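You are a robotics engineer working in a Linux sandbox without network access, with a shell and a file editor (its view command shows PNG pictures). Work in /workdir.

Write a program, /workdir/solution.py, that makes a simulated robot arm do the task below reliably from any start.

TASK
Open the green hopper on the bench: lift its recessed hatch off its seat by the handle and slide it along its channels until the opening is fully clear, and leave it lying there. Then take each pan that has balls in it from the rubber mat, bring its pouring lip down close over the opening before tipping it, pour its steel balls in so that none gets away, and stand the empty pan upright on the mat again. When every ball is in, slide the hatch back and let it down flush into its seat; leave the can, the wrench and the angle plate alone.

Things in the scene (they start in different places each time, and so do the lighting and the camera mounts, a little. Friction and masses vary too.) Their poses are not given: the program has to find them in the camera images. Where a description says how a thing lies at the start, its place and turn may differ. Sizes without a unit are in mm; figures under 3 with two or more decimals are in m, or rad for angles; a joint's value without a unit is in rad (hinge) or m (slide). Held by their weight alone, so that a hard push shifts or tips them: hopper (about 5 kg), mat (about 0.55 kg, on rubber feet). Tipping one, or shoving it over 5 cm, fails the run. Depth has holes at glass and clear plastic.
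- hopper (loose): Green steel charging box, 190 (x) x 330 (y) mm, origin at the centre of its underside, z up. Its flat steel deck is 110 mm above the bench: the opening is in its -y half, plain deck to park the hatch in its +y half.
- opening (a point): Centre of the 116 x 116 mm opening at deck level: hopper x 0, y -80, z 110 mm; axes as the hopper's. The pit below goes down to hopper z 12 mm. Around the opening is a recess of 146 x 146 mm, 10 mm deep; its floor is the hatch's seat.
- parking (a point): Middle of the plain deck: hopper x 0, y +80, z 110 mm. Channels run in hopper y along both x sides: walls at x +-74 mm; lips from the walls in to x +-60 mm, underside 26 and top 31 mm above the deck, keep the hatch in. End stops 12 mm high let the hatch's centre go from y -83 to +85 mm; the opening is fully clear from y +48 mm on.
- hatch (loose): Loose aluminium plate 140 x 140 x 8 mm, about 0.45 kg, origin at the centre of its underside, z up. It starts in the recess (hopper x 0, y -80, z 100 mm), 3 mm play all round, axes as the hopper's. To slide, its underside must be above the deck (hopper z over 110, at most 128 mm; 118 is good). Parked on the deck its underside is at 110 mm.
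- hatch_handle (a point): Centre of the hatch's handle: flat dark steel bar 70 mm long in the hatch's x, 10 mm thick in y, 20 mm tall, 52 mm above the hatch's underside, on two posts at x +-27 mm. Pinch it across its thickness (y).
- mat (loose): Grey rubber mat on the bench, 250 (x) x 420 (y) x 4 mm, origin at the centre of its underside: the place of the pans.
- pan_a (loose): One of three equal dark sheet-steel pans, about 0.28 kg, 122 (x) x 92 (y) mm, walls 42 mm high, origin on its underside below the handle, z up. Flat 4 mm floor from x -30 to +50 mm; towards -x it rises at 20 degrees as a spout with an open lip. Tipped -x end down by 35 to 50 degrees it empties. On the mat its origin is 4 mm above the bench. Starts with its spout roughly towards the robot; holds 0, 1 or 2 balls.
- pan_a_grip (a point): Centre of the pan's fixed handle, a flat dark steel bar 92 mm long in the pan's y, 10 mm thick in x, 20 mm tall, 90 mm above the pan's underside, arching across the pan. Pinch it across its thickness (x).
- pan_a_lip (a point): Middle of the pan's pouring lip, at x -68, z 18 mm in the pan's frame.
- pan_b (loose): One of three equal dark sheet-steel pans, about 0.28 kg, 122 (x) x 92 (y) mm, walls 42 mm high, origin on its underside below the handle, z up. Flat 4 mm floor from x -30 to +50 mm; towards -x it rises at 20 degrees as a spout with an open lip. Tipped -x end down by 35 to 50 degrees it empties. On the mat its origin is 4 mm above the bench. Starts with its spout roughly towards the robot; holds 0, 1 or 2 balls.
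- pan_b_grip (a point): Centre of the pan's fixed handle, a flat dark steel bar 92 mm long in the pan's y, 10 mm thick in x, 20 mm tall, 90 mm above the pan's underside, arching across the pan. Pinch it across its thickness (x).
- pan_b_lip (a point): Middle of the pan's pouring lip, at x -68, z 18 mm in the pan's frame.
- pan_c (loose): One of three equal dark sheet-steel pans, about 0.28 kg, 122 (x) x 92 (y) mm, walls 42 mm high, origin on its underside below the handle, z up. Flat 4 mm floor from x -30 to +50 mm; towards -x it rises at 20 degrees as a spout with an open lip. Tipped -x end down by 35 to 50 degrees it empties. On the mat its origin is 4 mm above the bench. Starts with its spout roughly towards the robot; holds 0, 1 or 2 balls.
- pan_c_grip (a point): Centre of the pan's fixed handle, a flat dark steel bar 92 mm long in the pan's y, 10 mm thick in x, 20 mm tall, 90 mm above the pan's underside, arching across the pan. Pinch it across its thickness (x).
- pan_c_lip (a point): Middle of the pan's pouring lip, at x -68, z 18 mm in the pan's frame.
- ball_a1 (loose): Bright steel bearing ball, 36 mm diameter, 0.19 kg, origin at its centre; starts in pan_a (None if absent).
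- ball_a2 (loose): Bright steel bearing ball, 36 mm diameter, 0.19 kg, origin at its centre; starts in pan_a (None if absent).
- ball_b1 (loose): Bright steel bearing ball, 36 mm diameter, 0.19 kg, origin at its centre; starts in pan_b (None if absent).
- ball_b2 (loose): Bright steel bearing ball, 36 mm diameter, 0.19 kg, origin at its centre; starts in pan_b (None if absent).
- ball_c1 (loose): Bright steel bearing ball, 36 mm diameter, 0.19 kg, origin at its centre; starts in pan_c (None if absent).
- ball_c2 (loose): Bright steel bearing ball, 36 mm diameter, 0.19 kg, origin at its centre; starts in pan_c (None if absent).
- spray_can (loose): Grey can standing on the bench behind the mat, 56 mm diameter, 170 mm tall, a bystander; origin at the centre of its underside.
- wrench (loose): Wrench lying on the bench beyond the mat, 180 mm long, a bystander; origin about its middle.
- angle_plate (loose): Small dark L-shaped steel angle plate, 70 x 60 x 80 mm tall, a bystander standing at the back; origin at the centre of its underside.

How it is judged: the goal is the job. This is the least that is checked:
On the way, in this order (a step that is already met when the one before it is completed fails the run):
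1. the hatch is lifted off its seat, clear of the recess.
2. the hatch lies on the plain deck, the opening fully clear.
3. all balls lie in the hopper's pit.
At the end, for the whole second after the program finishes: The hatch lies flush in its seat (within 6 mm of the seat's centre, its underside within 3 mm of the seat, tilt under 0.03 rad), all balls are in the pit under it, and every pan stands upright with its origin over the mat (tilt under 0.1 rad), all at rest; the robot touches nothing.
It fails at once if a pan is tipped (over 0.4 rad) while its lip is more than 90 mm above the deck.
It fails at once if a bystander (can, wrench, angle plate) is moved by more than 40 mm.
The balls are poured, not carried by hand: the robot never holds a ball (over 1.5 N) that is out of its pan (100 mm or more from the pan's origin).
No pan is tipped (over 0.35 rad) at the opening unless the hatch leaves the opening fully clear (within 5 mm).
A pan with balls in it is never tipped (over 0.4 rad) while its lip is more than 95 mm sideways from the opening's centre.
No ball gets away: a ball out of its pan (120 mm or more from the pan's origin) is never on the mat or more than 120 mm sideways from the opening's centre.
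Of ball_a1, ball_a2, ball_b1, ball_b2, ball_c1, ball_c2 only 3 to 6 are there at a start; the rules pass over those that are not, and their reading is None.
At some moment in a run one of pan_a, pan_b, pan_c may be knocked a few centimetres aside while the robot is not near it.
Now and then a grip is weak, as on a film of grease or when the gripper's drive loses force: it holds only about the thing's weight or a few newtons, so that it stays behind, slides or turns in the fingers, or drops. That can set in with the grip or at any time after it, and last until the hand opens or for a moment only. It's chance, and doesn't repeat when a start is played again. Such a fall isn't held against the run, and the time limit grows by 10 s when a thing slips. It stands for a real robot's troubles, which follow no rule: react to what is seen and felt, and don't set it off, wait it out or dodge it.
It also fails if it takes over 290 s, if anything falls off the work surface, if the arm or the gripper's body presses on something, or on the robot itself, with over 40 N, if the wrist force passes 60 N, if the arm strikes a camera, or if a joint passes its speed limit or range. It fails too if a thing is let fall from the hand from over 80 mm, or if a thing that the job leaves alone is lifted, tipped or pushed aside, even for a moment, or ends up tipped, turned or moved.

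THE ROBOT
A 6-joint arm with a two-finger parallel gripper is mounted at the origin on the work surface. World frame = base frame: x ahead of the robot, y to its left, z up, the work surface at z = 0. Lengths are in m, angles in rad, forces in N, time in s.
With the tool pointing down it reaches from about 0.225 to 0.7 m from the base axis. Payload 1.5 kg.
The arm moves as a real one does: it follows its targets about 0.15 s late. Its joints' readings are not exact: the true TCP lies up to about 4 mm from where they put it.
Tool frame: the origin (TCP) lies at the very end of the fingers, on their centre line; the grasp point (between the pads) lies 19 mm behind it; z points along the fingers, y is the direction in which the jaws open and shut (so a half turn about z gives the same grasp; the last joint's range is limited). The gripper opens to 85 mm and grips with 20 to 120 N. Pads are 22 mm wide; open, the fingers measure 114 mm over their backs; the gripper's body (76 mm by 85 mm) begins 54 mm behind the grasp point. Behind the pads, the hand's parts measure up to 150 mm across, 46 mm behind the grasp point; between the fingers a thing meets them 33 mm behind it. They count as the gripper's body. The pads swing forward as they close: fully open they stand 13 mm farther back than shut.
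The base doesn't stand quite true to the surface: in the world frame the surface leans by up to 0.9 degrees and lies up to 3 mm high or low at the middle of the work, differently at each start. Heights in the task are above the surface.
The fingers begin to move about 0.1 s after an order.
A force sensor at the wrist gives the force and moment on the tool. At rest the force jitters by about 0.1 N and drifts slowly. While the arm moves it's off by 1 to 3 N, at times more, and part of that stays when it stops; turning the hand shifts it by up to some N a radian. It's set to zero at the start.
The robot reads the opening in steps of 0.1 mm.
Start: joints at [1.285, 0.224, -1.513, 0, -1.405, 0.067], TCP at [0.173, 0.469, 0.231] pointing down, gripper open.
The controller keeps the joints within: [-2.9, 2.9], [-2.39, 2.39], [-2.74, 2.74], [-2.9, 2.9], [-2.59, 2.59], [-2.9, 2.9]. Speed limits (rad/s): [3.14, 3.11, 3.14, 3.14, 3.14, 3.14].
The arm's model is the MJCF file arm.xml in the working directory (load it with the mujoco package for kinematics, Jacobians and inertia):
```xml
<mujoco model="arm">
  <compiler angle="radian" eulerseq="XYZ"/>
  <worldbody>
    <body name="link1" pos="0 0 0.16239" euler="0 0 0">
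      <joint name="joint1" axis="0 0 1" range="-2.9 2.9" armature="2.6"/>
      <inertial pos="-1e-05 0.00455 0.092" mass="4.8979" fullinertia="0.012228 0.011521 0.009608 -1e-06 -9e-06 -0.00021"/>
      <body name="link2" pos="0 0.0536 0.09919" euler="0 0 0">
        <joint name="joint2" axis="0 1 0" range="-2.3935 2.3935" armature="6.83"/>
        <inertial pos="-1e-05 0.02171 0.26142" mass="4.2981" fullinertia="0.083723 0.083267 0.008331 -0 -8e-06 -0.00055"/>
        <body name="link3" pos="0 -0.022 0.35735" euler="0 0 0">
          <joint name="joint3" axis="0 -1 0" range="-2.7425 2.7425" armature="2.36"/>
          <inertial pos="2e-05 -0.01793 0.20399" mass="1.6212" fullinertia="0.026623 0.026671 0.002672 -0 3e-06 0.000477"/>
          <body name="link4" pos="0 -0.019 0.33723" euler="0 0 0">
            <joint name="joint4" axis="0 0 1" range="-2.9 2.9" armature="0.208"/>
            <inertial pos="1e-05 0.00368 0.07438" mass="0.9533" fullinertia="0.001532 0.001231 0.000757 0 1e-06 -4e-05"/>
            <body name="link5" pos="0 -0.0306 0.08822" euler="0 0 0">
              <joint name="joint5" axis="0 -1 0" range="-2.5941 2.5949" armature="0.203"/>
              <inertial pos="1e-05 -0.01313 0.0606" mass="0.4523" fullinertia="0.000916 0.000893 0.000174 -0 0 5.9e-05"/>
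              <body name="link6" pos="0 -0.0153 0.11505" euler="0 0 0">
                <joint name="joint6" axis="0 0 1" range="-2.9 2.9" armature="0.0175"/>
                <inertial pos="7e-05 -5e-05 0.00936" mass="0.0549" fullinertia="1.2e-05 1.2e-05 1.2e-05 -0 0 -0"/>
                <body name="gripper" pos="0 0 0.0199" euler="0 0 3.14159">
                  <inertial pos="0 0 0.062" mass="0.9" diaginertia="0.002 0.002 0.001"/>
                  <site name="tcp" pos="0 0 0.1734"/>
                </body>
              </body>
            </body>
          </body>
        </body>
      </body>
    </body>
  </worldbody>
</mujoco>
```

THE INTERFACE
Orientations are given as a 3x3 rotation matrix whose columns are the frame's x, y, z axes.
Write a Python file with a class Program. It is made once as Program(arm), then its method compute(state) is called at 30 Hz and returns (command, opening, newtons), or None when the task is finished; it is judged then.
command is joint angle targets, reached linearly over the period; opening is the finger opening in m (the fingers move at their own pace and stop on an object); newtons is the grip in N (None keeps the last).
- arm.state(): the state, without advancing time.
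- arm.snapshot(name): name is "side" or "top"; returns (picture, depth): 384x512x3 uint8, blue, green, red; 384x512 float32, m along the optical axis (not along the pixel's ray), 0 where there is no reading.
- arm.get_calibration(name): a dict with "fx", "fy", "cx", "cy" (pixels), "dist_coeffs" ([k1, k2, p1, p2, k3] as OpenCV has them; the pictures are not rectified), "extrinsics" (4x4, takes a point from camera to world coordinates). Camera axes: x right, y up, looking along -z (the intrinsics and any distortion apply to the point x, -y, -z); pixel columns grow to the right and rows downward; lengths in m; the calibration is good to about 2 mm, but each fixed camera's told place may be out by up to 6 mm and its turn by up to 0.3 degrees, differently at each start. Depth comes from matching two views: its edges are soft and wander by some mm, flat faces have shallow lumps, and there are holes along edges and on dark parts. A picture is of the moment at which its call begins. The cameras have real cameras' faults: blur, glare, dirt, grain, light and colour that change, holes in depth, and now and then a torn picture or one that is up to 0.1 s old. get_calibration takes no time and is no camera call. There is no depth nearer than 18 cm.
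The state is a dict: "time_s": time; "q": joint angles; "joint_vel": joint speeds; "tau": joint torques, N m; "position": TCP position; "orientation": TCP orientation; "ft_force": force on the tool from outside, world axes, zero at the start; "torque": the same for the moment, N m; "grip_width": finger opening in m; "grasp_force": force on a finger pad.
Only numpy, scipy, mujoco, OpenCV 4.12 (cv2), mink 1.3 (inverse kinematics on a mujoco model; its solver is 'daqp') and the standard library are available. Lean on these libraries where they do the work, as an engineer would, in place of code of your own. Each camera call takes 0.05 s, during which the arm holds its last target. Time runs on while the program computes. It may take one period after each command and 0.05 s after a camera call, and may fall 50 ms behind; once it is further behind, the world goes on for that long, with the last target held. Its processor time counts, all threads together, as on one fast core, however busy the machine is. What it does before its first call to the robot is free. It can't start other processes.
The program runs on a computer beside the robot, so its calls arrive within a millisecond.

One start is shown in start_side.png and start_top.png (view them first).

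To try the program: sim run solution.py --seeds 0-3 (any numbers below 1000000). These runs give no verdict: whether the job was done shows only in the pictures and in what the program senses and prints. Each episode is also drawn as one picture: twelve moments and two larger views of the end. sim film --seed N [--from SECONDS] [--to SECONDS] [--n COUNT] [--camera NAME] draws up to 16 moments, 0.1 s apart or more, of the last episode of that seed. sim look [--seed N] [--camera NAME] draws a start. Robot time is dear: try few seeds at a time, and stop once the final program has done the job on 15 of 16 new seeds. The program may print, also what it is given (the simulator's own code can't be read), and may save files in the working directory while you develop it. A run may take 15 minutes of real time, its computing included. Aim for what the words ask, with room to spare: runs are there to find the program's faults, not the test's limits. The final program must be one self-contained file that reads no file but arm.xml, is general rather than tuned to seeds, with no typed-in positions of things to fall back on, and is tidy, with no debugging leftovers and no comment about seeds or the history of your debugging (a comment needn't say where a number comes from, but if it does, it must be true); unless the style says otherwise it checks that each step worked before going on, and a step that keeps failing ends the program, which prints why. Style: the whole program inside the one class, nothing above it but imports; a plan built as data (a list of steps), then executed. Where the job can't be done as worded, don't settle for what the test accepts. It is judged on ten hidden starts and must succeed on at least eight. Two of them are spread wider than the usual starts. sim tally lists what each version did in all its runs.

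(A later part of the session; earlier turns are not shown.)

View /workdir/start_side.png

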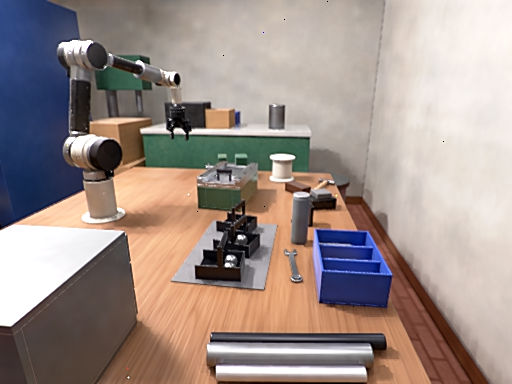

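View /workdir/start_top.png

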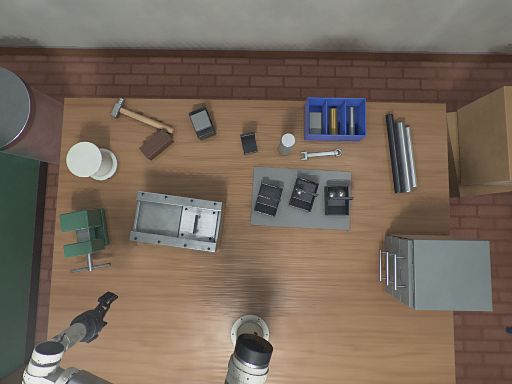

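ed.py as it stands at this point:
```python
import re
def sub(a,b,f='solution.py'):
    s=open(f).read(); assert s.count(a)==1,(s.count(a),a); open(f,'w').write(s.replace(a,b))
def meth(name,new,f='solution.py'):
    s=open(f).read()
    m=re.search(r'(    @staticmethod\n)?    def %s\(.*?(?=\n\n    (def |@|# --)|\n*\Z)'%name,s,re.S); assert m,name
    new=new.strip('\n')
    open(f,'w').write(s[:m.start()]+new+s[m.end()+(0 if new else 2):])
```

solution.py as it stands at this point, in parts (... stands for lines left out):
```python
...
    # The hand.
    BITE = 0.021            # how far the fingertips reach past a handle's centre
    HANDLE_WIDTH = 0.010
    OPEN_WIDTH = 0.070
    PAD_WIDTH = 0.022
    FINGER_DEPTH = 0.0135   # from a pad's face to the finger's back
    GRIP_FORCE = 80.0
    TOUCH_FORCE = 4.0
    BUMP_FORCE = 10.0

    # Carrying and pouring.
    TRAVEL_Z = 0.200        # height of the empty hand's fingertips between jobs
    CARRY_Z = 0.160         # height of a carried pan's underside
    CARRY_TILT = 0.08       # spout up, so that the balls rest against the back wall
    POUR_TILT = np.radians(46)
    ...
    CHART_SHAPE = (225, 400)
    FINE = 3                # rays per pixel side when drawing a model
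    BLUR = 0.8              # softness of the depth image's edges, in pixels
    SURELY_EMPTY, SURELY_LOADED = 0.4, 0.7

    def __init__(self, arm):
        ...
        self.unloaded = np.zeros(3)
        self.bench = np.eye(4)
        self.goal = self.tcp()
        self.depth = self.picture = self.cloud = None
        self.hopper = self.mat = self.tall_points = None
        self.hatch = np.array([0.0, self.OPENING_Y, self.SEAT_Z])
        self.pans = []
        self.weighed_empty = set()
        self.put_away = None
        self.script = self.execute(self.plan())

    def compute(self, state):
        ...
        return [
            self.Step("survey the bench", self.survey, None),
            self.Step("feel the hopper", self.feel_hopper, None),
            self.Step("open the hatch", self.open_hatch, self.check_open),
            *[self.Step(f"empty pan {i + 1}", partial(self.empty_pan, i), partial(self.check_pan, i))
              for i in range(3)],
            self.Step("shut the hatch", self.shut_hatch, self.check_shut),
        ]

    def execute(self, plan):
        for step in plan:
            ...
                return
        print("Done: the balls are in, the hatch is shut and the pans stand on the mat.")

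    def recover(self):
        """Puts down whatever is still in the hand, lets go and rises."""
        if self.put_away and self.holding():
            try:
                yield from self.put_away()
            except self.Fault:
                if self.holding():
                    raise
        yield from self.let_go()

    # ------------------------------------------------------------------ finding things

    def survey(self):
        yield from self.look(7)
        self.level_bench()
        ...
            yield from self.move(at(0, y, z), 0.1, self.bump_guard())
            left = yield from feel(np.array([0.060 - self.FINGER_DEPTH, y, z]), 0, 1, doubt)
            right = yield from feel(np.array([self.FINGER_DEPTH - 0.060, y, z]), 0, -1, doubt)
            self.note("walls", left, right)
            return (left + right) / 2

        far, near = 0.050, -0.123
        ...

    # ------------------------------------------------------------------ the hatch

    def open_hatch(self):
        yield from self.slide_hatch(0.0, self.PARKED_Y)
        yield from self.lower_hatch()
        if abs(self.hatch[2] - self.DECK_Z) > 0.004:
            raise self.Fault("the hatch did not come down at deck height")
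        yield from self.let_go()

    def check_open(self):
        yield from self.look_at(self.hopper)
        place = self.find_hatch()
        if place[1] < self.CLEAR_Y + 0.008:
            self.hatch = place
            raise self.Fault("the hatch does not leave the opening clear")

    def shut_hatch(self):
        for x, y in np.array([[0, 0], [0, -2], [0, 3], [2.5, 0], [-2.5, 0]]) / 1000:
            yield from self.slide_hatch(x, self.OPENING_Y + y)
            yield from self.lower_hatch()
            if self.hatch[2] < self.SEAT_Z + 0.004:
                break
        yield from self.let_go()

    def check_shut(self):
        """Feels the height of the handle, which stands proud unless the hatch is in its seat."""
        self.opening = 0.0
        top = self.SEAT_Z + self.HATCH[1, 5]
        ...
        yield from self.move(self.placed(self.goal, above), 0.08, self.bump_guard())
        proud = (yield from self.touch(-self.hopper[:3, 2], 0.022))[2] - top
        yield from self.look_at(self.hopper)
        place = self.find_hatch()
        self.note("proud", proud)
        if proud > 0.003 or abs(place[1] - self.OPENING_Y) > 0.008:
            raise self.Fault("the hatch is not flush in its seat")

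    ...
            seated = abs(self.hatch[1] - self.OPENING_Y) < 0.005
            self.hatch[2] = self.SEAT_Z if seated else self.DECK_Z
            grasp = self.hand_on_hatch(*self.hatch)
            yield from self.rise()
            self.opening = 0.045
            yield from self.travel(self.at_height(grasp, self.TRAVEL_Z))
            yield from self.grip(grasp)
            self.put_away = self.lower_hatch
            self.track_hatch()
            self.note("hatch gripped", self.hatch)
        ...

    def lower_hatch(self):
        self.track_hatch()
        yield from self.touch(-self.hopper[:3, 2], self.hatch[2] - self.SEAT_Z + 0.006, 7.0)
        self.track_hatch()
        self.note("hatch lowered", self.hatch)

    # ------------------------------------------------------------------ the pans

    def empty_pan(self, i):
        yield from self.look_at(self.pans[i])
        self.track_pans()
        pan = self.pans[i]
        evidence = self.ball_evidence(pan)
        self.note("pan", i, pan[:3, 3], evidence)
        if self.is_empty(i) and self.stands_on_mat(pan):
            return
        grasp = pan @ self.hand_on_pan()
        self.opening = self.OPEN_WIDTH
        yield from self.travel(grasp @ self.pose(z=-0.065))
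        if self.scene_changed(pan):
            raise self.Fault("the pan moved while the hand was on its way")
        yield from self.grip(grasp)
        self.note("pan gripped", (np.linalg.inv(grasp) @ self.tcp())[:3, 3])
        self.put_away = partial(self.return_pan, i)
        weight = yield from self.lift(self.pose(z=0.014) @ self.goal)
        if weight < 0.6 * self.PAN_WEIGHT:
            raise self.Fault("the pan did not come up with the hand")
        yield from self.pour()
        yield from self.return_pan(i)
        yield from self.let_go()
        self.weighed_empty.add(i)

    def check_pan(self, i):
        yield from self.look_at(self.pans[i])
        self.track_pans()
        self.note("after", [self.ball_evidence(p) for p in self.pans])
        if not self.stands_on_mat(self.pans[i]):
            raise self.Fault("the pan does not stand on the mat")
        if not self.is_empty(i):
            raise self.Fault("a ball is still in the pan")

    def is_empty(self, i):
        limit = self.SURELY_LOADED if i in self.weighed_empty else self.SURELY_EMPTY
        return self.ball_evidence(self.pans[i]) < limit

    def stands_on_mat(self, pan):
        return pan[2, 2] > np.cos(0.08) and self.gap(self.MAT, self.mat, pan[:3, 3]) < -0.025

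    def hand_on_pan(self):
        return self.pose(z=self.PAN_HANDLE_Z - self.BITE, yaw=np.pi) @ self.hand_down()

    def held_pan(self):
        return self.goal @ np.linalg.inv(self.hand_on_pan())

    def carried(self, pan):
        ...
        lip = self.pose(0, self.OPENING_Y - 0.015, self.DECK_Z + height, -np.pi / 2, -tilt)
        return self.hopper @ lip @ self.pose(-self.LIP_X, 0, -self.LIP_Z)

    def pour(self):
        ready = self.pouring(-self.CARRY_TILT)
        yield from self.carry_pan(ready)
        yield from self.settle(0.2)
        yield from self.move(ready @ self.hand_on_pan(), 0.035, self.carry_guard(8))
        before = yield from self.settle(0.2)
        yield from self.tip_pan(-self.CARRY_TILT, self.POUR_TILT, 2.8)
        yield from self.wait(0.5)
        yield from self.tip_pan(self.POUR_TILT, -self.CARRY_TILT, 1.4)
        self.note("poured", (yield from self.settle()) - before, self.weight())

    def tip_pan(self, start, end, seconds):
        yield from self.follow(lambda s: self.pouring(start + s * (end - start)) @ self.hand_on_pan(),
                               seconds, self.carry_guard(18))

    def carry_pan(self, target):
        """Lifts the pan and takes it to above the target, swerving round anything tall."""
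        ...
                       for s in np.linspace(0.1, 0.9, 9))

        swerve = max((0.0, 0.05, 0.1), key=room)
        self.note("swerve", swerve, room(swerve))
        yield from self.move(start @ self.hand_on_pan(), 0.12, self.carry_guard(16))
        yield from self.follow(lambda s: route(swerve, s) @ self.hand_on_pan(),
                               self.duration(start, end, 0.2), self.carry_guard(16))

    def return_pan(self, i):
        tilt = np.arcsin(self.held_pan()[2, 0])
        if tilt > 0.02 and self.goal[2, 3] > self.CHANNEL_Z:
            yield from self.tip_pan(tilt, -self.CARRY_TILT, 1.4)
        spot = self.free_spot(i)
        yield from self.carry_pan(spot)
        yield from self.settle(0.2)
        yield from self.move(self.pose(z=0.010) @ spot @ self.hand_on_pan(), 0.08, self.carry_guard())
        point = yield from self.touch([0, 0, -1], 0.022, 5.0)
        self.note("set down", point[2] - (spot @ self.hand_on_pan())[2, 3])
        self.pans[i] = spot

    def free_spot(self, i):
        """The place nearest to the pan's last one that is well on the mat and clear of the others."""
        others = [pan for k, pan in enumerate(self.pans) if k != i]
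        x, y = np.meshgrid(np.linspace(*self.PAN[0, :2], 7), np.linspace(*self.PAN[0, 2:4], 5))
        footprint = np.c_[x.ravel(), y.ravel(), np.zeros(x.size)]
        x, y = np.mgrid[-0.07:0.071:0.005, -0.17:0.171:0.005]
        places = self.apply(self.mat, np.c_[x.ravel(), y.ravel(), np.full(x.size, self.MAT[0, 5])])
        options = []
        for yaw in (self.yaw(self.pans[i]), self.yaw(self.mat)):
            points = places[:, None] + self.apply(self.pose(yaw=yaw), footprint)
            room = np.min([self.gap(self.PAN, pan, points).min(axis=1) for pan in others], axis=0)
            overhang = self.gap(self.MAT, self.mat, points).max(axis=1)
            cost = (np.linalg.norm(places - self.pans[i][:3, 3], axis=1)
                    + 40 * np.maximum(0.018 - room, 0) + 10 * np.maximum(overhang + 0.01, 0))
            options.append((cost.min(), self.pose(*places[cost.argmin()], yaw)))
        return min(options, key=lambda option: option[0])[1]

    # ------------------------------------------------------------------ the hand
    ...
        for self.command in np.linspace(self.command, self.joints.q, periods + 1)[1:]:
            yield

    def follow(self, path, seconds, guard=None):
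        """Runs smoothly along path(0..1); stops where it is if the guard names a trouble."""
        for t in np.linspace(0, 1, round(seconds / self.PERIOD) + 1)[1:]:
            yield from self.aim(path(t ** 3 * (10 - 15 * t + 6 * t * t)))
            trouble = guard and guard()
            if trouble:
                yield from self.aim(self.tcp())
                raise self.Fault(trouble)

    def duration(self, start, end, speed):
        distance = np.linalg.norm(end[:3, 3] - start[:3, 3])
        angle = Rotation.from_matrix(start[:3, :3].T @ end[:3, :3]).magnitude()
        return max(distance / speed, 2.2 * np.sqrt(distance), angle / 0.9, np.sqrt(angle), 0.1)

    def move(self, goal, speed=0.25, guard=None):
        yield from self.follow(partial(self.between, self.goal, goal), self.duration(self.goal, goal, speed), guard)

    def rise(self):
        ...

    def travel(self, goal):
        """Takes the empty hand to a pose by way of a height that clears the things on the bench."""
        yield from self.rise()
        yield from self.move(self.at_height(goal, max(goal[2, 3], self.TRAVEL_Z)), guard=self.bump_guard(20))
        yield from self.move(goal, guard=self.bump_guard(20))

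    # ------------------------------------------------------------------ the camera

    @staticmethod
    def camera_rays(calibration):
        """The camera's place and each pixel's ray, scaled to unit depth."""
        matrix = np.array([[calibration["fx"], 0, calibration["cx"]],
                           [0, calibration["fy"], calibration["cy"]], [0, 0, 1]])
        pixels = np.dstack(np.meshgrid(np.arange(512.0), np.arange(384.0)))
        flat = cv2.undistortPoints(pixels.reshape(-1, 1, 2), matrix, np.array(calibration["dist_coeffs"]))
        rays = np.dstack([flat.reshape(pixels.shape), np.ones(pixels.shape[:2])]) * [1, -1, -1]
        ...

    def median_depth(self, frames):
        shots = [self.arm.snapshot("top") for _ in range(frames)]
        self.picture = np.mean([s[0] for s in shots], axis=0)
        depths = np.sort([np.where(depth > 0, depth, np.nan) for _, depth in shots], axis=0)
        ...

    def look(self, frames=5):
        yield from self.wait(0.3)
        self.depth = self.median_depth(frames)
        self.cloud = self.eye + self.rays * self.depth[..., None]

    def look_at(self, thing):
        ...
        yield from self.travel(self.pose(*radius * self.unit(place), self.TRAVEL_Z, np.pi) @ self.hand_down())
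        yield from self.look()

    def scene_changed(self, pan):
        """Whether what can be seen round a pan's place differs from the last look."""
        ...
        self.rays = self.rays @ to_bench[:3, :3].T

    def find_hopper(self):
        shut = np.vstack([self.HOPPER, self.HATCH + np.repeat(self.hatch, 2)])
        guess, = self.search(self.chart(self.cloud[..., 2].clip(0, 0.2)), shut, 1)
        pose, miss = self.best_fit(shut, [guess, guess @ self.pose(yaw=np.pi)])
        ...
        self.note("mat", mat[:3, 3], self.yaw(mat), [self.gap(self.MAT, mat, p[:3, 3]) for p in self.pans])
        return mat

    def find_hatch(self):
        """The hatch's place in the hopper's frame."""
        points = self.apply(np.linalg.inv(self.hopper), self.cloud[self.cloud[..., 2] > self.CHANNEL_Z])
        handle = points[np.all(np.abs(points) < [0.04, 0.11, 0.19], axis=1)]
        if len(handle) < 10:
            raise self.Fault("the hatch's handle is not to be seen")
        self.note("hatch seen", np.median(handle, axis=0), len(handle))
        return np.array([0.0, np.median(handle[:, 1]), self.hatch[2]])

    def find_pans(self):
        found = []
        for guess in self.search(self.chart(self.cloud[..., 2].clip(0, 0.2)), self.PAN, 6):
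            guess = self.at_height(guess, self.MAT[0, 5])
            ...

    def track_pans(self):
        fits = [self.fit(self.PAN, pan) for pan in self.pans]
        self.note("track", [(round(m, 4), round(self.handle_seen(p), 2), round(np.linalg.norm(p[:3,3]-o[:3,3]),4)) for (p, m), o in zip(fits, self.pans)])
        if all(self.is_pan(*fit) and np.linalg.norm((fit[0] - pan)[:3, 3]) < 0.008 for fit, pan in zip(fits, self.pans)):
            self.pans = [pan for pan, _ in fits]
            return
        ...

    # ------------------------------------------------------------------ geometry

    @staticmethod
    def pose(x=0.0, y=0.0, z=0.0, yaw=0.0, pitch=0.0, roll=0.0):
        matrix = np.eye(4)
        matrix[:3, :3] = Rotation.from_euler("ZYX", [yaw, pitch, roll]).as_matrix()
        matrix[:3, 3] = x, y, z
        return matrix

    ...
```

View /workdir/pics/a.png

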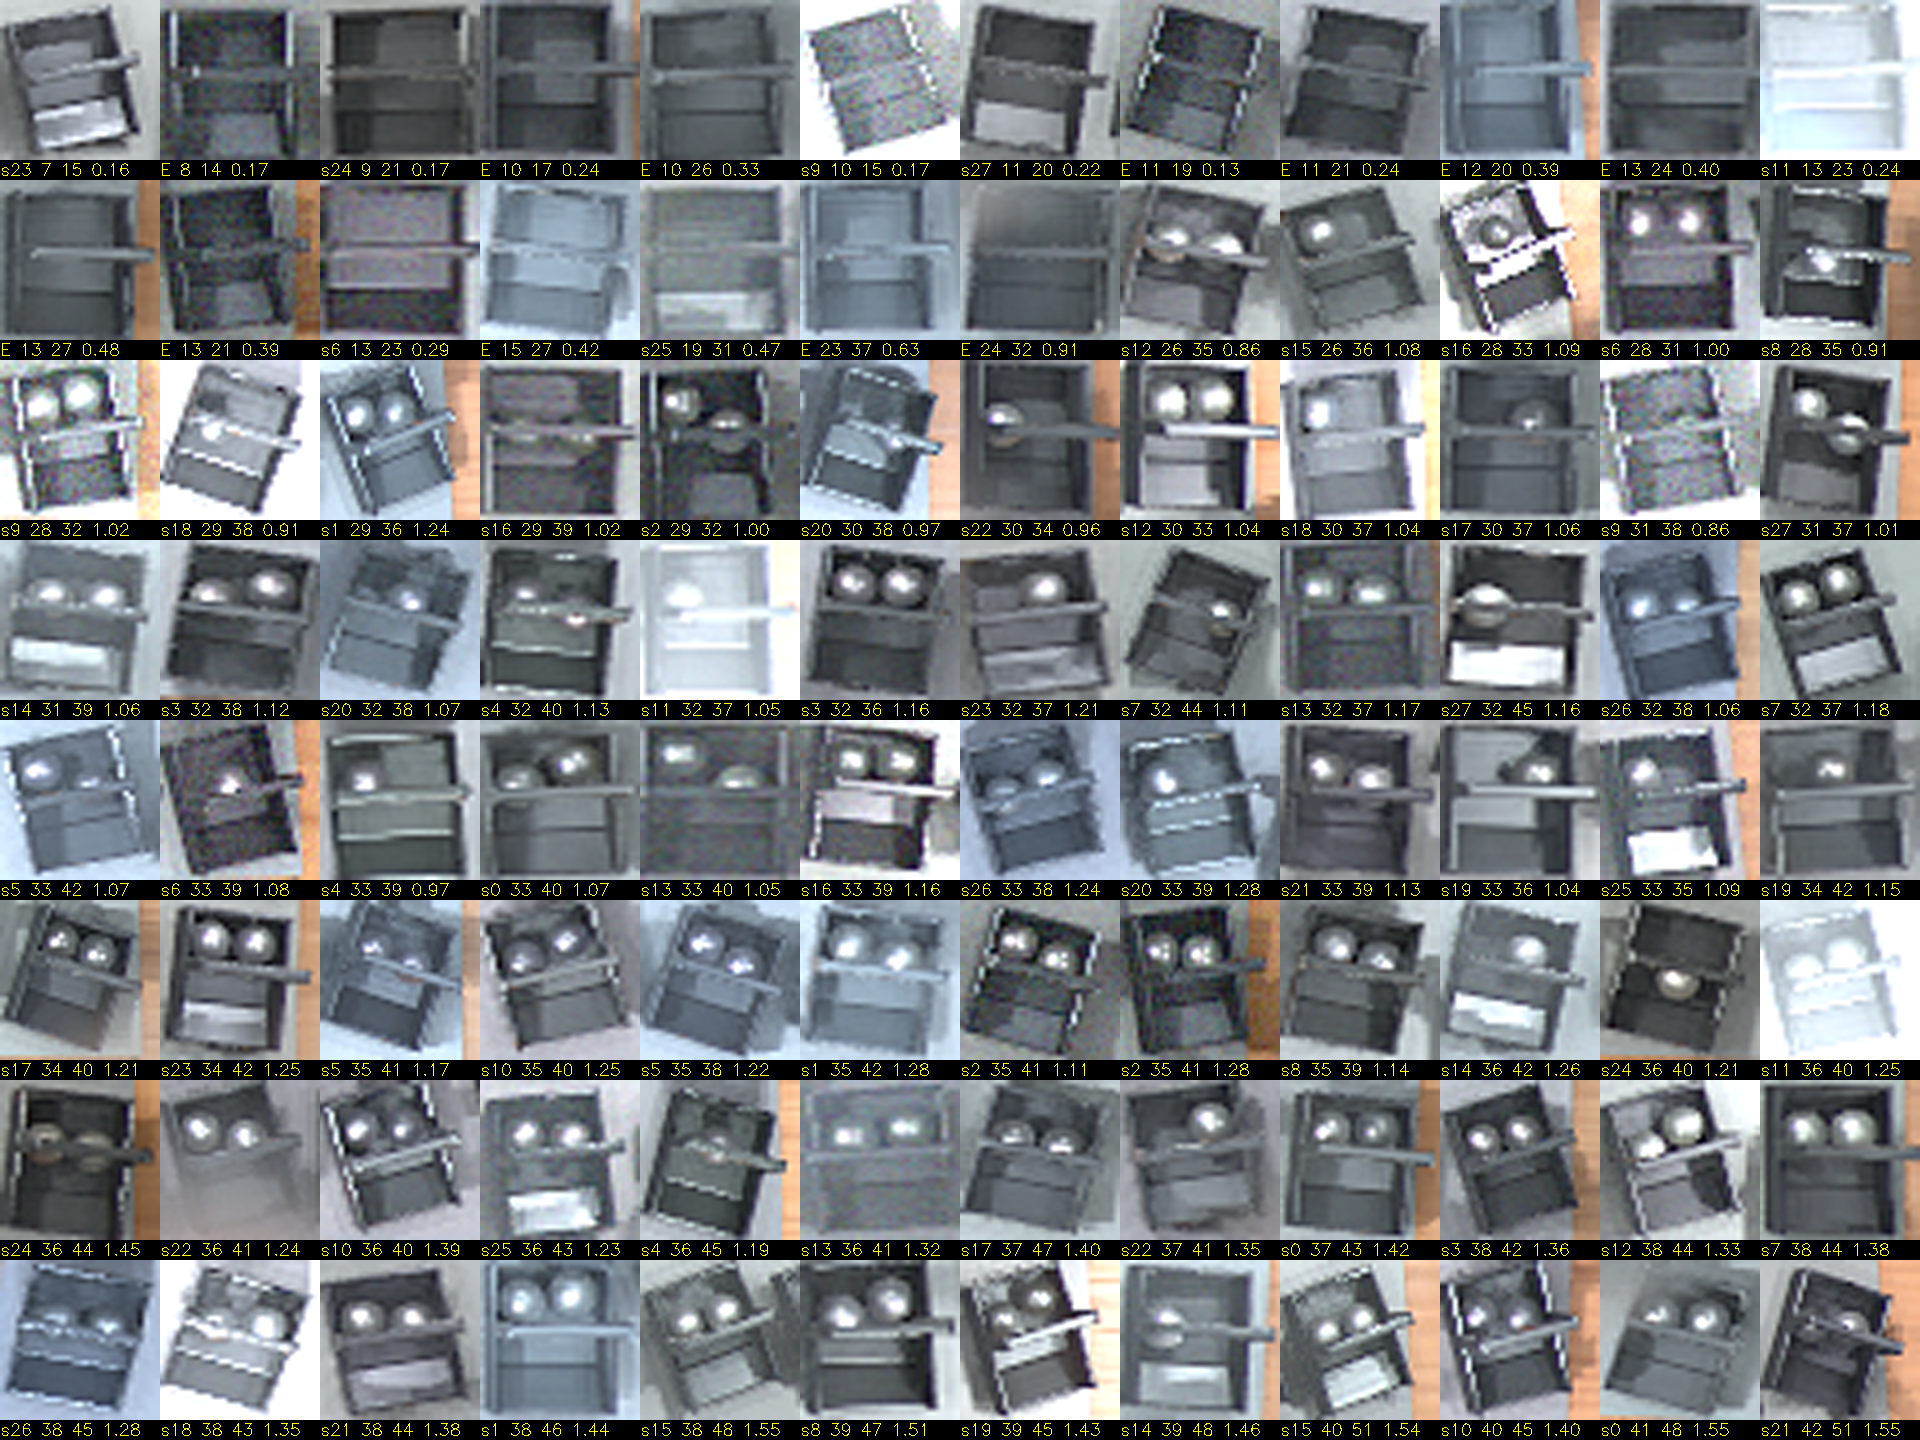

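```bash
cd /workdir; cat > e3.py <<'E'
from ed import *
sub("TRIES = 4","TRIES = 5")
sub("SURELY_EMPTY, SURELY_LOADED = 0.4, 0.7","EMPTY_BELOW = 0.55      # share of a ball's bulge under which a pan counts as empty")
sub("CARRY_Z = 0.160","CARRY_Z = 0.166")
sub("    BUMP_FORCE = 10.0\n","    BUMP_FORCE = 10.0\n    WRIST_RANGE = 2.8\n")
sub('''        self.weighed_empty = set()
        self.put_away = None
''','''        self.poured = [[], [], []]      # for each pan, the balls felt to leave it at each pour
        self.pan_grasp = None           # the hand's pose in the frame of the pan it holds
        self.put_away = None            # how to put down what is in the hand
        self.needs_firm_grip = False
''')
sub('''self.check_shut),
''','''self.check_shut),
            self.Step("stand knocked pans back on the mat", self.tidy_pans, self.check_tidy),
''')
meth('recover','''
    def recover(self):
        """Puts down whatever is still in the hand and lets go."""
        self.needs_firm_grip = False
        if self.put_away and self.holding():
            try:
                yield from self.put_away()
            except self.Fault:
                if self.holding():
                    raise
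        yield from self.let_go()
        self.hatch = None
''')
sub('''            self.note("walls", left, right)
''','''            if abs(left - right) > 0.005:
                raise self.Fault("the channels were not felt at their distance apart")
''')
sub("np.repeat(self.hatch, 2)","np.repeat([0, self.OPENING_Y, self.SEAT_Z], 2)")
meth('open_hatch','''
    def open_hatch(self):
        yield from self.take_hatch()
        yield from self.slide_hatch(0.0, self.PARKED_Y)
        if abs(self.hatch[2] - self.DECK_Z) > 0.005:
            raise self.Fault("the hatch did not come down at deck height")
        yield from self.let_go()
''')
meth('check_open','''
    def check_open(self):
        yield from self.look_at(self.hopper)
        if self.find_hatch()[1] < self.CLEAR_Y + 0.008:
            raise self.Fault("the hatch does not leave the opening clear")
''')
meth('shut_hatch','''
    def shut_hatch(self):
        """Lets the hatch down over its seat; if it lands on the rim, tries again a little aside."""
        yield from self.take_hatch()
        for x, y in np.array([[0, 0], [0, -2], [2.5, 0], [-2.5, 0], [0, 3]]) / 1000:
            yield from self.slide_hatch(x, self.OPENING_Y + y)
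            if self.hatch[2] < self.SEAT_Z + 0.005:
                break
        yield from self.let_go()
''')
sub('''        place = self.find_hatch()
        self.note("proud", proud)
        if proud > 0.003 or abs(place[1] - self.OPENING_Y) > 0.008:''','''        self.note("proud", proud)
        if proud > 0.003 or abs(self.find_hatch()[1] - self.OPENING_Y) > 0.012:''')
meth('slide_hatch','''
    def take_hatch(self):
        if self.hatch is None:
            yield from self.look_at(self.hopper)
            self.hatch = self.find_hatch()
        grasp = self.hand_on_hatch(*self.hatch)
        yield from self.rise()
        self.opening = self.LOOSE_WIDTH
        yield from self.travel(self.at_height(grasp, self.TRAVEL_Z))
        yield from self.grip(grasp)
        self.put_away = self.lower_hatch
        self.track_hatch()
        self.note("hatch gripped", self.hatch)

    def slide_hatch(self, x, y):
        """Lifts the gripped hatch, slides it to a place and lets it down there."""
        yield from self.lift(self.hand_on_hatch(*self.hatch[:2], self.SLIDE_Z), self.HATCH_WEIGHT)
        yield from self.move(self.hand_on_hatch(x, y, self.SLIDE_Z), 0.05, self.carry_guard())
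        yield from self.lower_hatch()
''')
sub("yield from self.touch(-self.hopper[:3, 2], self.hatch[2] - self.SEAT_Z + 0.006, 7.0)","yield from self.set_down(self.hatch[2] - self.SEAT_Z)")
sub("    OPEN_WIDTH = 0.070\n","    OPEN_WIDTH, LOOSE_WIDTH = 0.070, 0.045\n")
meth('empty_pan','''
    def empty_pan(self, i):
        yield from self.look_at_pans(self.pans[i])
        if not self.is_empty(i) and self.faces_away(self.pans[i]):
            yield from self.restand_pan(i)
            yield from self.look_at_pans(self.pans[i])
        if not self.is_empty(i):
            yield from self.take_pan(i)
            self.poured[i].append((yield from self.pour()))
            yield from self.return_pan(i)
            yield from self.let_go()
        elif not self.stands_on_mat(self.pans[i]):
            yield from self.restand_pan(i)
''')
meth('check_pan','''
    def check_pan(self, i):
        yield from self.look_at_pans(self.pans[i])
        self.note("after", [round(self.ball_evidence(p), 2) for p in self.pans])
        if not self.stands_on_mat(self.pans[i]):
            raise self.Fault("the pan does not stand on the mat")
        if not self.is_empty(i):
            raise self.Fault("a ball seems to be still in the pan")

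    def tidy_pans(self):
        yield from self.look_at_pans(self.mat)
        for i in range(len(self.pans)):
            if not self.stands_on_mat(self.pans[i]):
                yield from self.restand_pan(i)
                yield from self.look_at_pans(self.mat)

    def check_tidy(self):
        yield from self.look_at_pans(self.mat)
        if not all(map(self.stands_on_mat, self.pans)):
            raise self.Fault("a pan does not stand on the mat")
''')
meth('is_empty','''
    def is_empty(self, i):
        """A pan is empty once it has given two balls, or none in a whole pour, or shows none."""
        poured = self.poured[i]
        return sum(poured) >= 2 or 0 in poured or self.ball_evidence(self.pans[i]) < self.EMPTY_BELOW
''')
meth('hand_on_pan','''
    def faces_away(self, pan):
        """Whether a pan is turned too far for the wrist to take it the way round that pouring needs."""
        return self.yaw(pan) + np.pi / 2 - self.bearing(pan) > self.WRIST_RANGE

    def take_pan(self, i):
        pan = self.pans[i]
        way_round = 0.0 if self.faces_away(pan) else np.pi
        self.pan_grasp = self.pose(z=self.PAN_HANDLE_Z - self.BITE, yaw=way_round) @ self.hand_down()
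        self.opening = self.OPEN_WIDTH
        yield from self.travel(pan @ self.pan_grasp @ self.pose(z=-0.055))
        yield from self.wait(0.2)
        if self.has_moved(pan):
            raise self.Fault("the pan moved while the hand was on its way")
        yield from self.grip(pan @ self.pan_grasp)
        self.put_away = partial(self.return_pan, i)
        self.forget(pan)
        yield from self.lift(self.pose(z=0.014) @ self.goal, self.PAN_WEIGHT)

    def restand_pan(self, i):
        yield from self.take_pan(i)
        yield from self.return_pan(i)
        yield from self.let_go()
''')
meth('pour','''
    def pour(self):
        """Pours the held pan out over the opening; returns how many balls' weight it lost."""
        ready = self.pouring(-self.CARRY_TILT)
        yield from self.carry_pan(ready)
        yield from self.settle(0.2)
        yield from self.move(ready @ self.pan_grasp, 0.035, self.carry_guard(8))
        before = yield from self.settle(0.3)
        yield from self.tip_pan(self.POUR_TILT, 2.8)
        yield from self.wait(0.5)
        yield from self.level_pan()
        after = yield from self.settle()
        self.note("poured", after - before)
        return round((after - before)[2] / self.BALL_WEIGHT)
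''')
meth('tip_pan','''
    def tip_pan(self, tilt, seconds, rise=0.0):
        start = np.arcsin(self.held_pan()[2, 0])
        yield from self.follow(
            lambda s: self.pose(z=s * rise) @ self.pouring(start + s * (tilt - start)) @ self.pan_grasp,
            seconds, self.carry_guard(18))

    def level_pan(self):
        self.needs_firm_grip = False
        yield from self.tip_pan(-self.CARRY_TILT, 1.4, rise=0.02)
''')
sub('''        self.note("swerve", swerve, room(swerve))
''','''        if swerve: self.note("swerve", swerve, room(swerve))
''')
meth('return_pan','''
    def return_pan(self, i):
        """Stands the held pan on a free part of the mat."""
        self.needs_firm_grip = False
        if self.held_pan()[2, 0] > 0.02 and self.held_pan()[2, 3] > self.DECK_Z:
            yield from self.level_pan()
        try:
            yield from self.stand_pan(i)
        except self.Fault:
            if not self.holding():
                raise
            yield from self.carry_pan(self.viewpoint(self.mat))
            yield from self.wait(0.3)
            yield from self.stand_pan(i)

    def stand_pan(self, i):
        self.glance()
        self.pans[i] = self.free_spot(self.pans[i])
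        apart = np.linalg.inv(self.pans[i]) @ self.held_pan()
        if np.linalg.norm(apart[:2, 3]) > 0.01 or abs(self.yaw(apart)) > 0.05:
            yield from self.carry_pan(self.pans[i])
        # The last stretch is felt, since the pan may have slid down in the fingers.
        height = min(0.03, self.held_pan()[2, 3] - self.pans[i][2, 3])
        yield from self.settle(0.2)
        yield from self.move(self.pose(z=height) @ self.pans[i] @ self.pan_grasp, 0.08, self.carry_guard())
        yield from self.set_down(height)
        self.note("set down", self.tcp()[2, 3] - (self.pans[i] @ self.pan_grasp)[2, 3])
''')
meth('free_spot','''
    def free_spot(self, pan):
        """The pose nearest to a pan's last one that is well on the mat and clear of other things."""
        room = ndimage.distance_transform_edt(self.chart(self.cloud[..., 2].clip(0, 0.05)) < 0.018) * self.CELL
        x, y = np.meshgrid(np.linspace(*self.PAN[0, :2], 9), np.linspace(*self.PAN[0, 2:4], 7))
        footprint = np.c_[x.ravel(), y.ravel(), np.zeros(x.size)]
        x, y = np.mgrid[-0.072:0.073:0.006, -0.174:0.175:0.006]
        places = np.vstack([pan[:3, 3], self.apply(self.mat, np.c_[x.ravel(), y.ravel(), np.zeros(x.size)])])
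        places[:, 2] = self.MAT[0, 5]
        yaws = [self.yaw(self.mat)] if self.faces_away(pan) else [self.yaw(pan), self.yaw(self.mat)]
        options = []
        for yaw in yaws:
            points = places[:, None] + self.apply(self.pose(yaw=yaw), footprint)
            cells = np.moveaxis((points[..., :2] - self.CHART_CORNER) / self.CELL, -1, 0)
            clearance = ndimage.map_coordinates(room, cells, order=1).min(axis=1)
            overhang = self.gap(self.MAT, self.mat, points).max(axis=1)
            cost = (np.linalg.norm(places[:, :2] - pan[:2, 3], axis=1)
                    + 40 * np.maximum(0.014 - clearance, 0) + 10 * np.maximum(overhang + 0.006, 0))
            options.append((cost.min(), self.pose(*places[cost.argmin()], yaw)))
        self.note("spot", [(round(c, 3), (p - pan)[:2, 3]) for c, p in options])
        return min(options, key=lambda option: option[0])[1]
''')
s=open('solution.py').read().replace("self.hand_on_pan()","self.pan_grasp");open('solution.py','w').write(s)
meth('lift','''
    def lift(self, goal, weight):
        """Gently lifts what has been gripped and checks that it hangs in the hand."""
        self.needs_firm_grip = True
        yield from self.move(goal, 0.012, self.carry_guard(25, self.unloaded))
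        felt = (self.unloaded - (yield from self.settle()))[2]
        self.note("weight", felt)
        if felt < weight / 2:
            raise self.Fault("the handle did not come up with the hand")
''')
meth('weight','''
    def set_down(self, height):
        """Lowers what is held until it is felt to rest, or at most a little further than its height."""
        self.needs_firm_grip = False
        yield from self.creep([0, 0, -1], height + 0.008, 0.013, self.TOUCH_FORCE + 1)
''')
meth('let_go','''
    def grip_is_weak(self):
        return self.needs_firm_grip and self.state["grasp_force"] < 0.65 * self.GRIP_FORCE

    def let_go(self):
        """Opens the fingers, unless they are shut on nothing, and backs the hand off."""
        self.put_away = None
        if self.state["grip_width"] > 0.003:
            self.opening = max(self.opening, self.LOOSE_WIDTH)
        yield from self.wait(0.6)
        yield from self.move(self.goal @ self.pose(z=-0.04), 0.06)
''')
meth('touch','''
    def creep(self, direction, reach, speed, force):
        """Creeps on until something pushes back; returns where the TCP was then, or None."""
        direction = np.asarray(direction, float)
        zero = yield from self.settle()
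        start = self.goal
        for distance in np.arange(0, reach, speed * self.PERIOD):
            yield from self.aim(self.pose(*distance * direction) @ start)
            if (zero - self.force()) @ direction > force:
                point = self.tcp()[:3, 3]
                ahead = (self.goal[:3, 3] - point) @ direction
                yield from self.aim(self.pose(*-ahead * direction) @ self.goal)
                return point
        return None

    def touch(self, direction, reach):
        point = yield from self.creep(direction, reach, 0.010, self.TOUCH_FORCE)
        if point is None:
            raise self.Fault("nothing was felt where a surface should be")
        return point
''')
meth('follow','''
    def follow(self, path, seconds, guard=None):
        """Runs smoothly along path(0..1). Stops dead if the guard names a trouble, gently on a weak grip."""
        t, pace = 0.0, 1.0
        while t < 1 and pace > 0:
            t = min(t + pace * self.PERIOD / seconds, 1)
            yield from self.aim(path(t ** 3 * (10 - 15 * t + 6 * t * t)))
            trouble = guard and guard()
            if trouble:
                yield from self.aim(self.tcp())
                raise self.Fault(trouble)
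            if pace < 1 or self.grip_is_weak():
                pace -= 0.125
        if pace < 1:
            raise self.Fault("the grip has gone weak")
''')
sub('''        yield from self.rise()
        yield from self.move(self.at_height(goal, max(''','''        yield from self.rise()
        turn = self.yaw(goal @ np.linalg.inv(self.goal)) - self.bearing(goal) + self.bearing(self.goal)
        if abs(self.command[5] - turn) > self.WRIST_RANGE:      # the short way round is barred: unwind first
            yield from self.move(self.goal @ self.pose(yaw=-self.command[5]))
        yield from self.move(self.at_height(goal, max(''')
meth('look_at','''
    def viewpoint(self, thing):
        """A place between a thing and the base where the hand does not hide it from the camera."""
        place = thing[:2, 3]
        return self.pose(*np.clip(np.linalg.norm(place) - 0.24, 0.27, 0.42) * self.unit(place), self.TRAVEL_Z)

    def look_at(self, thing):
        yield from self.travel(self.viewpoint(thing) @ self.pose(yaw=np.pi) @ self.hand_down())
        yield from self.look()

    def look_at_pans(self, thing):
        """Finds the pans anew, from in front of a thing or, if one is hidden, from the hopper's side."""
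        yield from self.look_at(thing)
        try:
            self.track_pans()
        except self.Fault:
            yield from self.look_at(self.hopper)
            self.track_pans()

    def glance(self):
        """Refreshes those parts of the last look that the arm does not hide."""
        cloud = self.eye + self.rays * self.median_depth(2)[..., None]
        hidden = ndimage.maximum_filter((cloud[..., 2] > 0.125) | (self.cloud[..., 2] > 0.125), 9)
        self.cloud = np.where((hidden | np.isnan(cloud[..., 2]))[..., None], self.cloud, cloud)

    def forget(self, pan):
        """Takes a pan that has been picked up out of the last look."""
        self.cloud[self.gap(self.PAN, pan, self.cloud) < 0.008, 2] = 0.0
''')
meth('scene_changed','''
    def has_moved(self, pan):
        """Whether what can be seen round a pan's place differs from the last look."""
        window, near = self.window(self.PAN, pan, 0.03)
        before = self.cloud
        self.glance()
        changed = near & (np.abs(self.cloud - before)[window][..., 2] > 0.02)
        if changed.sum() > 10: self.note("changed", changed.sum())
        return changed.sum() > 30
''')
sub('''        self.depth = self.median_depth(frames)
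        self.cloud = self.eye + self.rays * self.depth[..., None]''','''        self.cloud = self.eye + self.rays * self.median_depth(frames)[..., None]''')
sub("self.depth = self.picture","self.picture")
meth('find_hatch','''
    def find_hatch(self):
        """The hatch's place in the hopper's frame, from where its handle shows between the channels."""
        points = self.apply(np.linalg.inv(self.hopper), self.cloud[self.cloud[..., 2] > self.DECK_Z + 0.02])
        handle = points[np.all(np.abs(points) < [0.04, 0.11, 0.19], axis=1)]
        if len(handle) < 10:
            raise self.Fault("the hatch's handle is not to be seen")
        self.note("hatch seen", np.median(handle, axis=0), len(handle))
        y = np.median(handle[:, 1])
        return np.array([0.0, y, np.interp(y, [self.OPENING_Y, 0.0], [self.SEAT_Z, self.DECK_Z])])
''')
sub('''    @staticmethod
    def unit(''','''    @staticmethod
    def bearing(pose):
        return np.arctan2(pose[1, 3], pose[0, 3])

    @staticmethod
    def unit(''')
sub('''        self.note("track", [(round(m, 4), round(self.handle_seen(p), 2), round(np.linalg.norm(p[:3,3]-o[:3,3]),4)) for (p, m), o in zip(fits, self.pans)])
''','''        self.note("track", [(round(m * 1e3, 1), round(self.handle_seen(p), 2), round(np.linalg.norm(p[:3,3]-o[:3,3]) * 1e3)) for (p, m), o in zip(fits, self.pans)])
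''')
# a low pan would show itself in the glance
sub('''        self.glance()
        self.pans[i] = self.free''','''        if self.held_pan()[2, 3] > self.CHANNEL_Z:
            self.glance()
        self.pans[i] = self.free''')
E
python e3.py; cat solution.py devtail.py > dev.py && sim run dev.py --seeds 4-7 | grep -v "track\|mat \["
```

```text
seed 4: ran (156.5 s, 3.22 s of it while the program computed)
  peaks (forces smoothed over 0.04 s; joint_speed as a share of its limit): {'wrist_N': 11.48, 'joint_speed': 0.67}
  printed:
    0.3 hopper [0.5913 0.2816 0.    ] -0.1739 0.0054
    0.3 pans [(0.0053, 1.0), (0.0042, 1.0), (0.0049, 1.0), (0.0106, 0.62), (0.0121, 0.0), (0.0118, 0.0)]
    27.2 offset [ 0.0021 -0.0072  0.0045] 0.0001
    33.3 hatch gripped [ 0.     -0.0799  0.0998]
    35.3 weight 5.1967
    39.5 hatch lowered [0.0002 0.07   0.11  ]
    43.5 hatch seen [0.0012 0.0685 0.1519] 102
    52.5 weight 4.3139
    62.4 poured [-0.1612 -0.1162  1.7356]
    62.4 spot [(0.0, array([0., 0.])), (0.0, array([0., 0.]))]
    69.6 set down -0.0001
    73.0 after [0.31, 1.18, 1.15]
    81.8 weight 6.1115
    91.5 poured [0.0726 0.0415 3.9681]
    91.5 spot [(0.0, array([0., 0.])), (0.0, array([0., 0.]))]
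    98.5 set down 0.0004
    102.0 after [0.2, 0.34, 1.34]
    110.7 weight 5.3093
    121.1 poured [-0.3384  0.1661  1.7848]
    121.1 spot [(0.0, array([0., 0.])), (0.0, array([0., 0.]))]
    128.9 set down 0.0003
    132.3 after [0.1, 0.31, 0.36]
    138.9 hatch gripped [-0.0002  0.0705  0.1101]
    140.0 weight 5.1954
    145.0 hatch lowered [ 0.0002 -0.0801  0.1   ]
    152.1 proud -0.0002
    152.1 hatch seen [ 0.0035 -0.0817  0.1469] 78
    Done: the balls are in, the hatch is shut and the pans stand on the mat.
    id 227546
seed 5: ran (155.23 s, 3.28 s of it while the program computed)
  peaks (forces smoothed over 0.04 s; joint_speed as a share of its limit): {'wrist_N': 12.67, 'joint_speed': 0.71}
  printed:
    0.3 hopper [0.4962 0.297  0.    ] -0.0877 0.0039
    0.3 pans [(0.0067, 1.0), (0.0052, 1.0), (0.0075, 1.0), (0.0112, 0.5), (0.0119, 0.0), (0.0119, 0.0)]
    27.4 offset [-0.0011 -0.006  -0.0014] -0.0044
    33.5 hatch gripped [ 0.     -0.0799  0.0998]
    35.4 weight 5.7765
    39.7 hatch lowered [0.0003 0.0702 0.1098]
    43.6 hatch seen [-0.0027  0.0689  0.1553] 116
    52.5 weight 7.2785
    62.4 poured [-0.116   0.0435  3.4917]
    62.4 spot [(0.0, array([0., 0.])), (0.0, array([0., 0.]))]
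    69.7 set down -0.0001
    73.0 after [0.33, 1.28, 1.12]
    81.8 weight 6.6659
    91.3 poured [-0.1953  0.1014  3.6092]
    91.3 spot [(0.0, array([0., 0.])), (0.0, array([0., 0.]))]
    98.2 set down -0.0003
    101.6 after [0.23, 0.29, 1.11]
    110.4 weight 6.1005
    120.5 poured [-0.5132  0.1808  3.2231]
    120.5 spot [(0.0, array([0., 0.])), (0.0, array([0., 0.]))]
    128.1 set down -0.0003
    131.5 after [0.27, 0.32, 0.33]
    137.9 hatch gripped [0.0004 0.0702 0.1101]
    139.0 weight 5.8721
    144.0 hatch lowered [ 0.0002 -0.0802  0.1001]
    151.0 proud -0.0
    151.0 hatch seen [ 0.0008 -0.0808  0.145 ] 66
    Done: the balls are in, the hatch is shut and the pans stand on the mat.
    id 34830
seed 6: ran (129.44 s, 4.53 s of it while the program computed)
  peaks (forces smoothed over 0.04 s; joint_speed as a share of its limit): {'wrist_N': 15.58, 'joint_speed': 0.67}
  printed:
    0.3 hopper [0.6504 0.1975 0.    ] -0.0486 0.0051
    0.3 pans [(0.0048, 1.0), (0.0045, 1.0), (0.0077, 0.62), (0.0118, 0.62), (0.0204, 0.75), (0.0127, 0.0)]
    27.4 offset [ 0.0016 -0.0036  0.0045] -0.0071
    33.5 hatch gripped [ 0.     -0.0799  0.1002]
    35.4 weight 6.1515
    39.6 hatch lowered [0.0001 0.0702 0.1109]
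    43.4 hatch seen [0.0019 0.0674 0.1519] 104
    45.1 pans [(0.0052, 1.0), (0.0047, 1.0), (0.0098, 1.0), (0.0115, 0.5), (0.0203, 0.62), (0.0122, 0.0)]
    47.0 after [0.32, 0.98, 0.93]
    55.8 weight 6.7632
    65.4 poured [-0.2746  0.0571  3.5629]
    65.4 spot [(0.013, array([0.0005, 0.0125])), (0.013, array([0.0005, 0.0125]))]
    72.5 set down 0.0004
    75.9 after [0.21, 0.45, 0.75]
    84.6 weight 5.3679
    94.6 poured [-0.2801  0.2231  1.9703]
    94.6 spot [(0.02, array([ 0.003 , -0.0197])), (0.02, array([ 0.003 , -0.0197]))]
    102.1 set down 0.0004
    105.6 after [0.2, 0.59, 0.32]
    112.0 hatch gripped [0.     0.0703 0.111 ]
    113.0 weight 6.1797
    118.1 hatch lowered [ 0.0001 -0.08    0.1003]
    125.1 proud -0.0007
    125.1 hatch seen [-0.0004 -0.0813  0.1466] 63
    Done: the balls are in, the hatch is shut and the pans stand on the mat.
    id 53765
seed 7: ran (153.95 s, 3.23 s of it while the program computed)
  peaks (forces smoothed over 0.04 s; joint_speed as a share of its limit): {'wrist_N': 8.92, 'joint_speed': 0.72}
  printed:
    0.3 hopper [0.5828 0.1623 0.    ] -0.1094 0.0042
    0.3 pans [(0.0054, 1.0), (0.007, 1.0), (0.0054, 1.0), (0.0128, 0.0), (0.0139, 0.0), (0.0144, 0.0)]
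    27.6 offset [ 0.0012 -0.0026 -0.0014] -0.0065
    33.6 hatch gripped [ 0.     -0.0801  0.0998]
    35.6 weight 5.2137
    39.9 hatch lowered [0.0004 0.0701 0.1099]
    43.8 hatch seen [0.0014 0.0686 0.1521] 101
    52.7 weight 5.4118
    62.0 poured [ 0.2918 -0.0735  1.5043]
    62.0 spot [(0.0, array([0., 0.])), (0.0, array([0., 0.]))]
    68.7 set down -0.0002
    72.1 after [0.15, 1.14, 1.27]
    80.9 weight 6.7166
    90.9 poured [ 0.1653 -0.0082  3.3137]
    90.9 spot [(0.0, array([0., 0.])), (0.0, array([0., 0.]))]
    97.9 set down 0.0057
    101.3 after [0.17, 0.55, 1.36]
    110.1 weight 7.2981
    119.9 poured [ 0.0203 -0.0191  3.9297]
    119.9 spot [(0.0, array([0., 0.])), (0.0, array([0., 0.]))]
    127.0 set down 0.0001
    130.5 after [0.22, 0.51, 0.28]
    136.6 hatch gripped [0.0004 0.0702 0.1102]
    137.7 weight 5.0376
    142.8 hatch lowered [ 0.0001 -0.0801  0.1001]
    149.8 proud -0.0001
    149.8 hatch seen [ 0.0015 -0.0818  0.1447] 75
    Done: the balls are in, the hatch is shut and the pans stand on the mat.
    id 784122
seed 4 drawn, picture: /workdir/pics/film_37_4.png
seed 5 drawn, picture: /workdir/pics/film_37_5.png
seed 6 drawn, picture: /workdir/pics/film_37_6.png
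seed 7 drawn, picture: /workdir/pics/film_37_7.png
4 run
```

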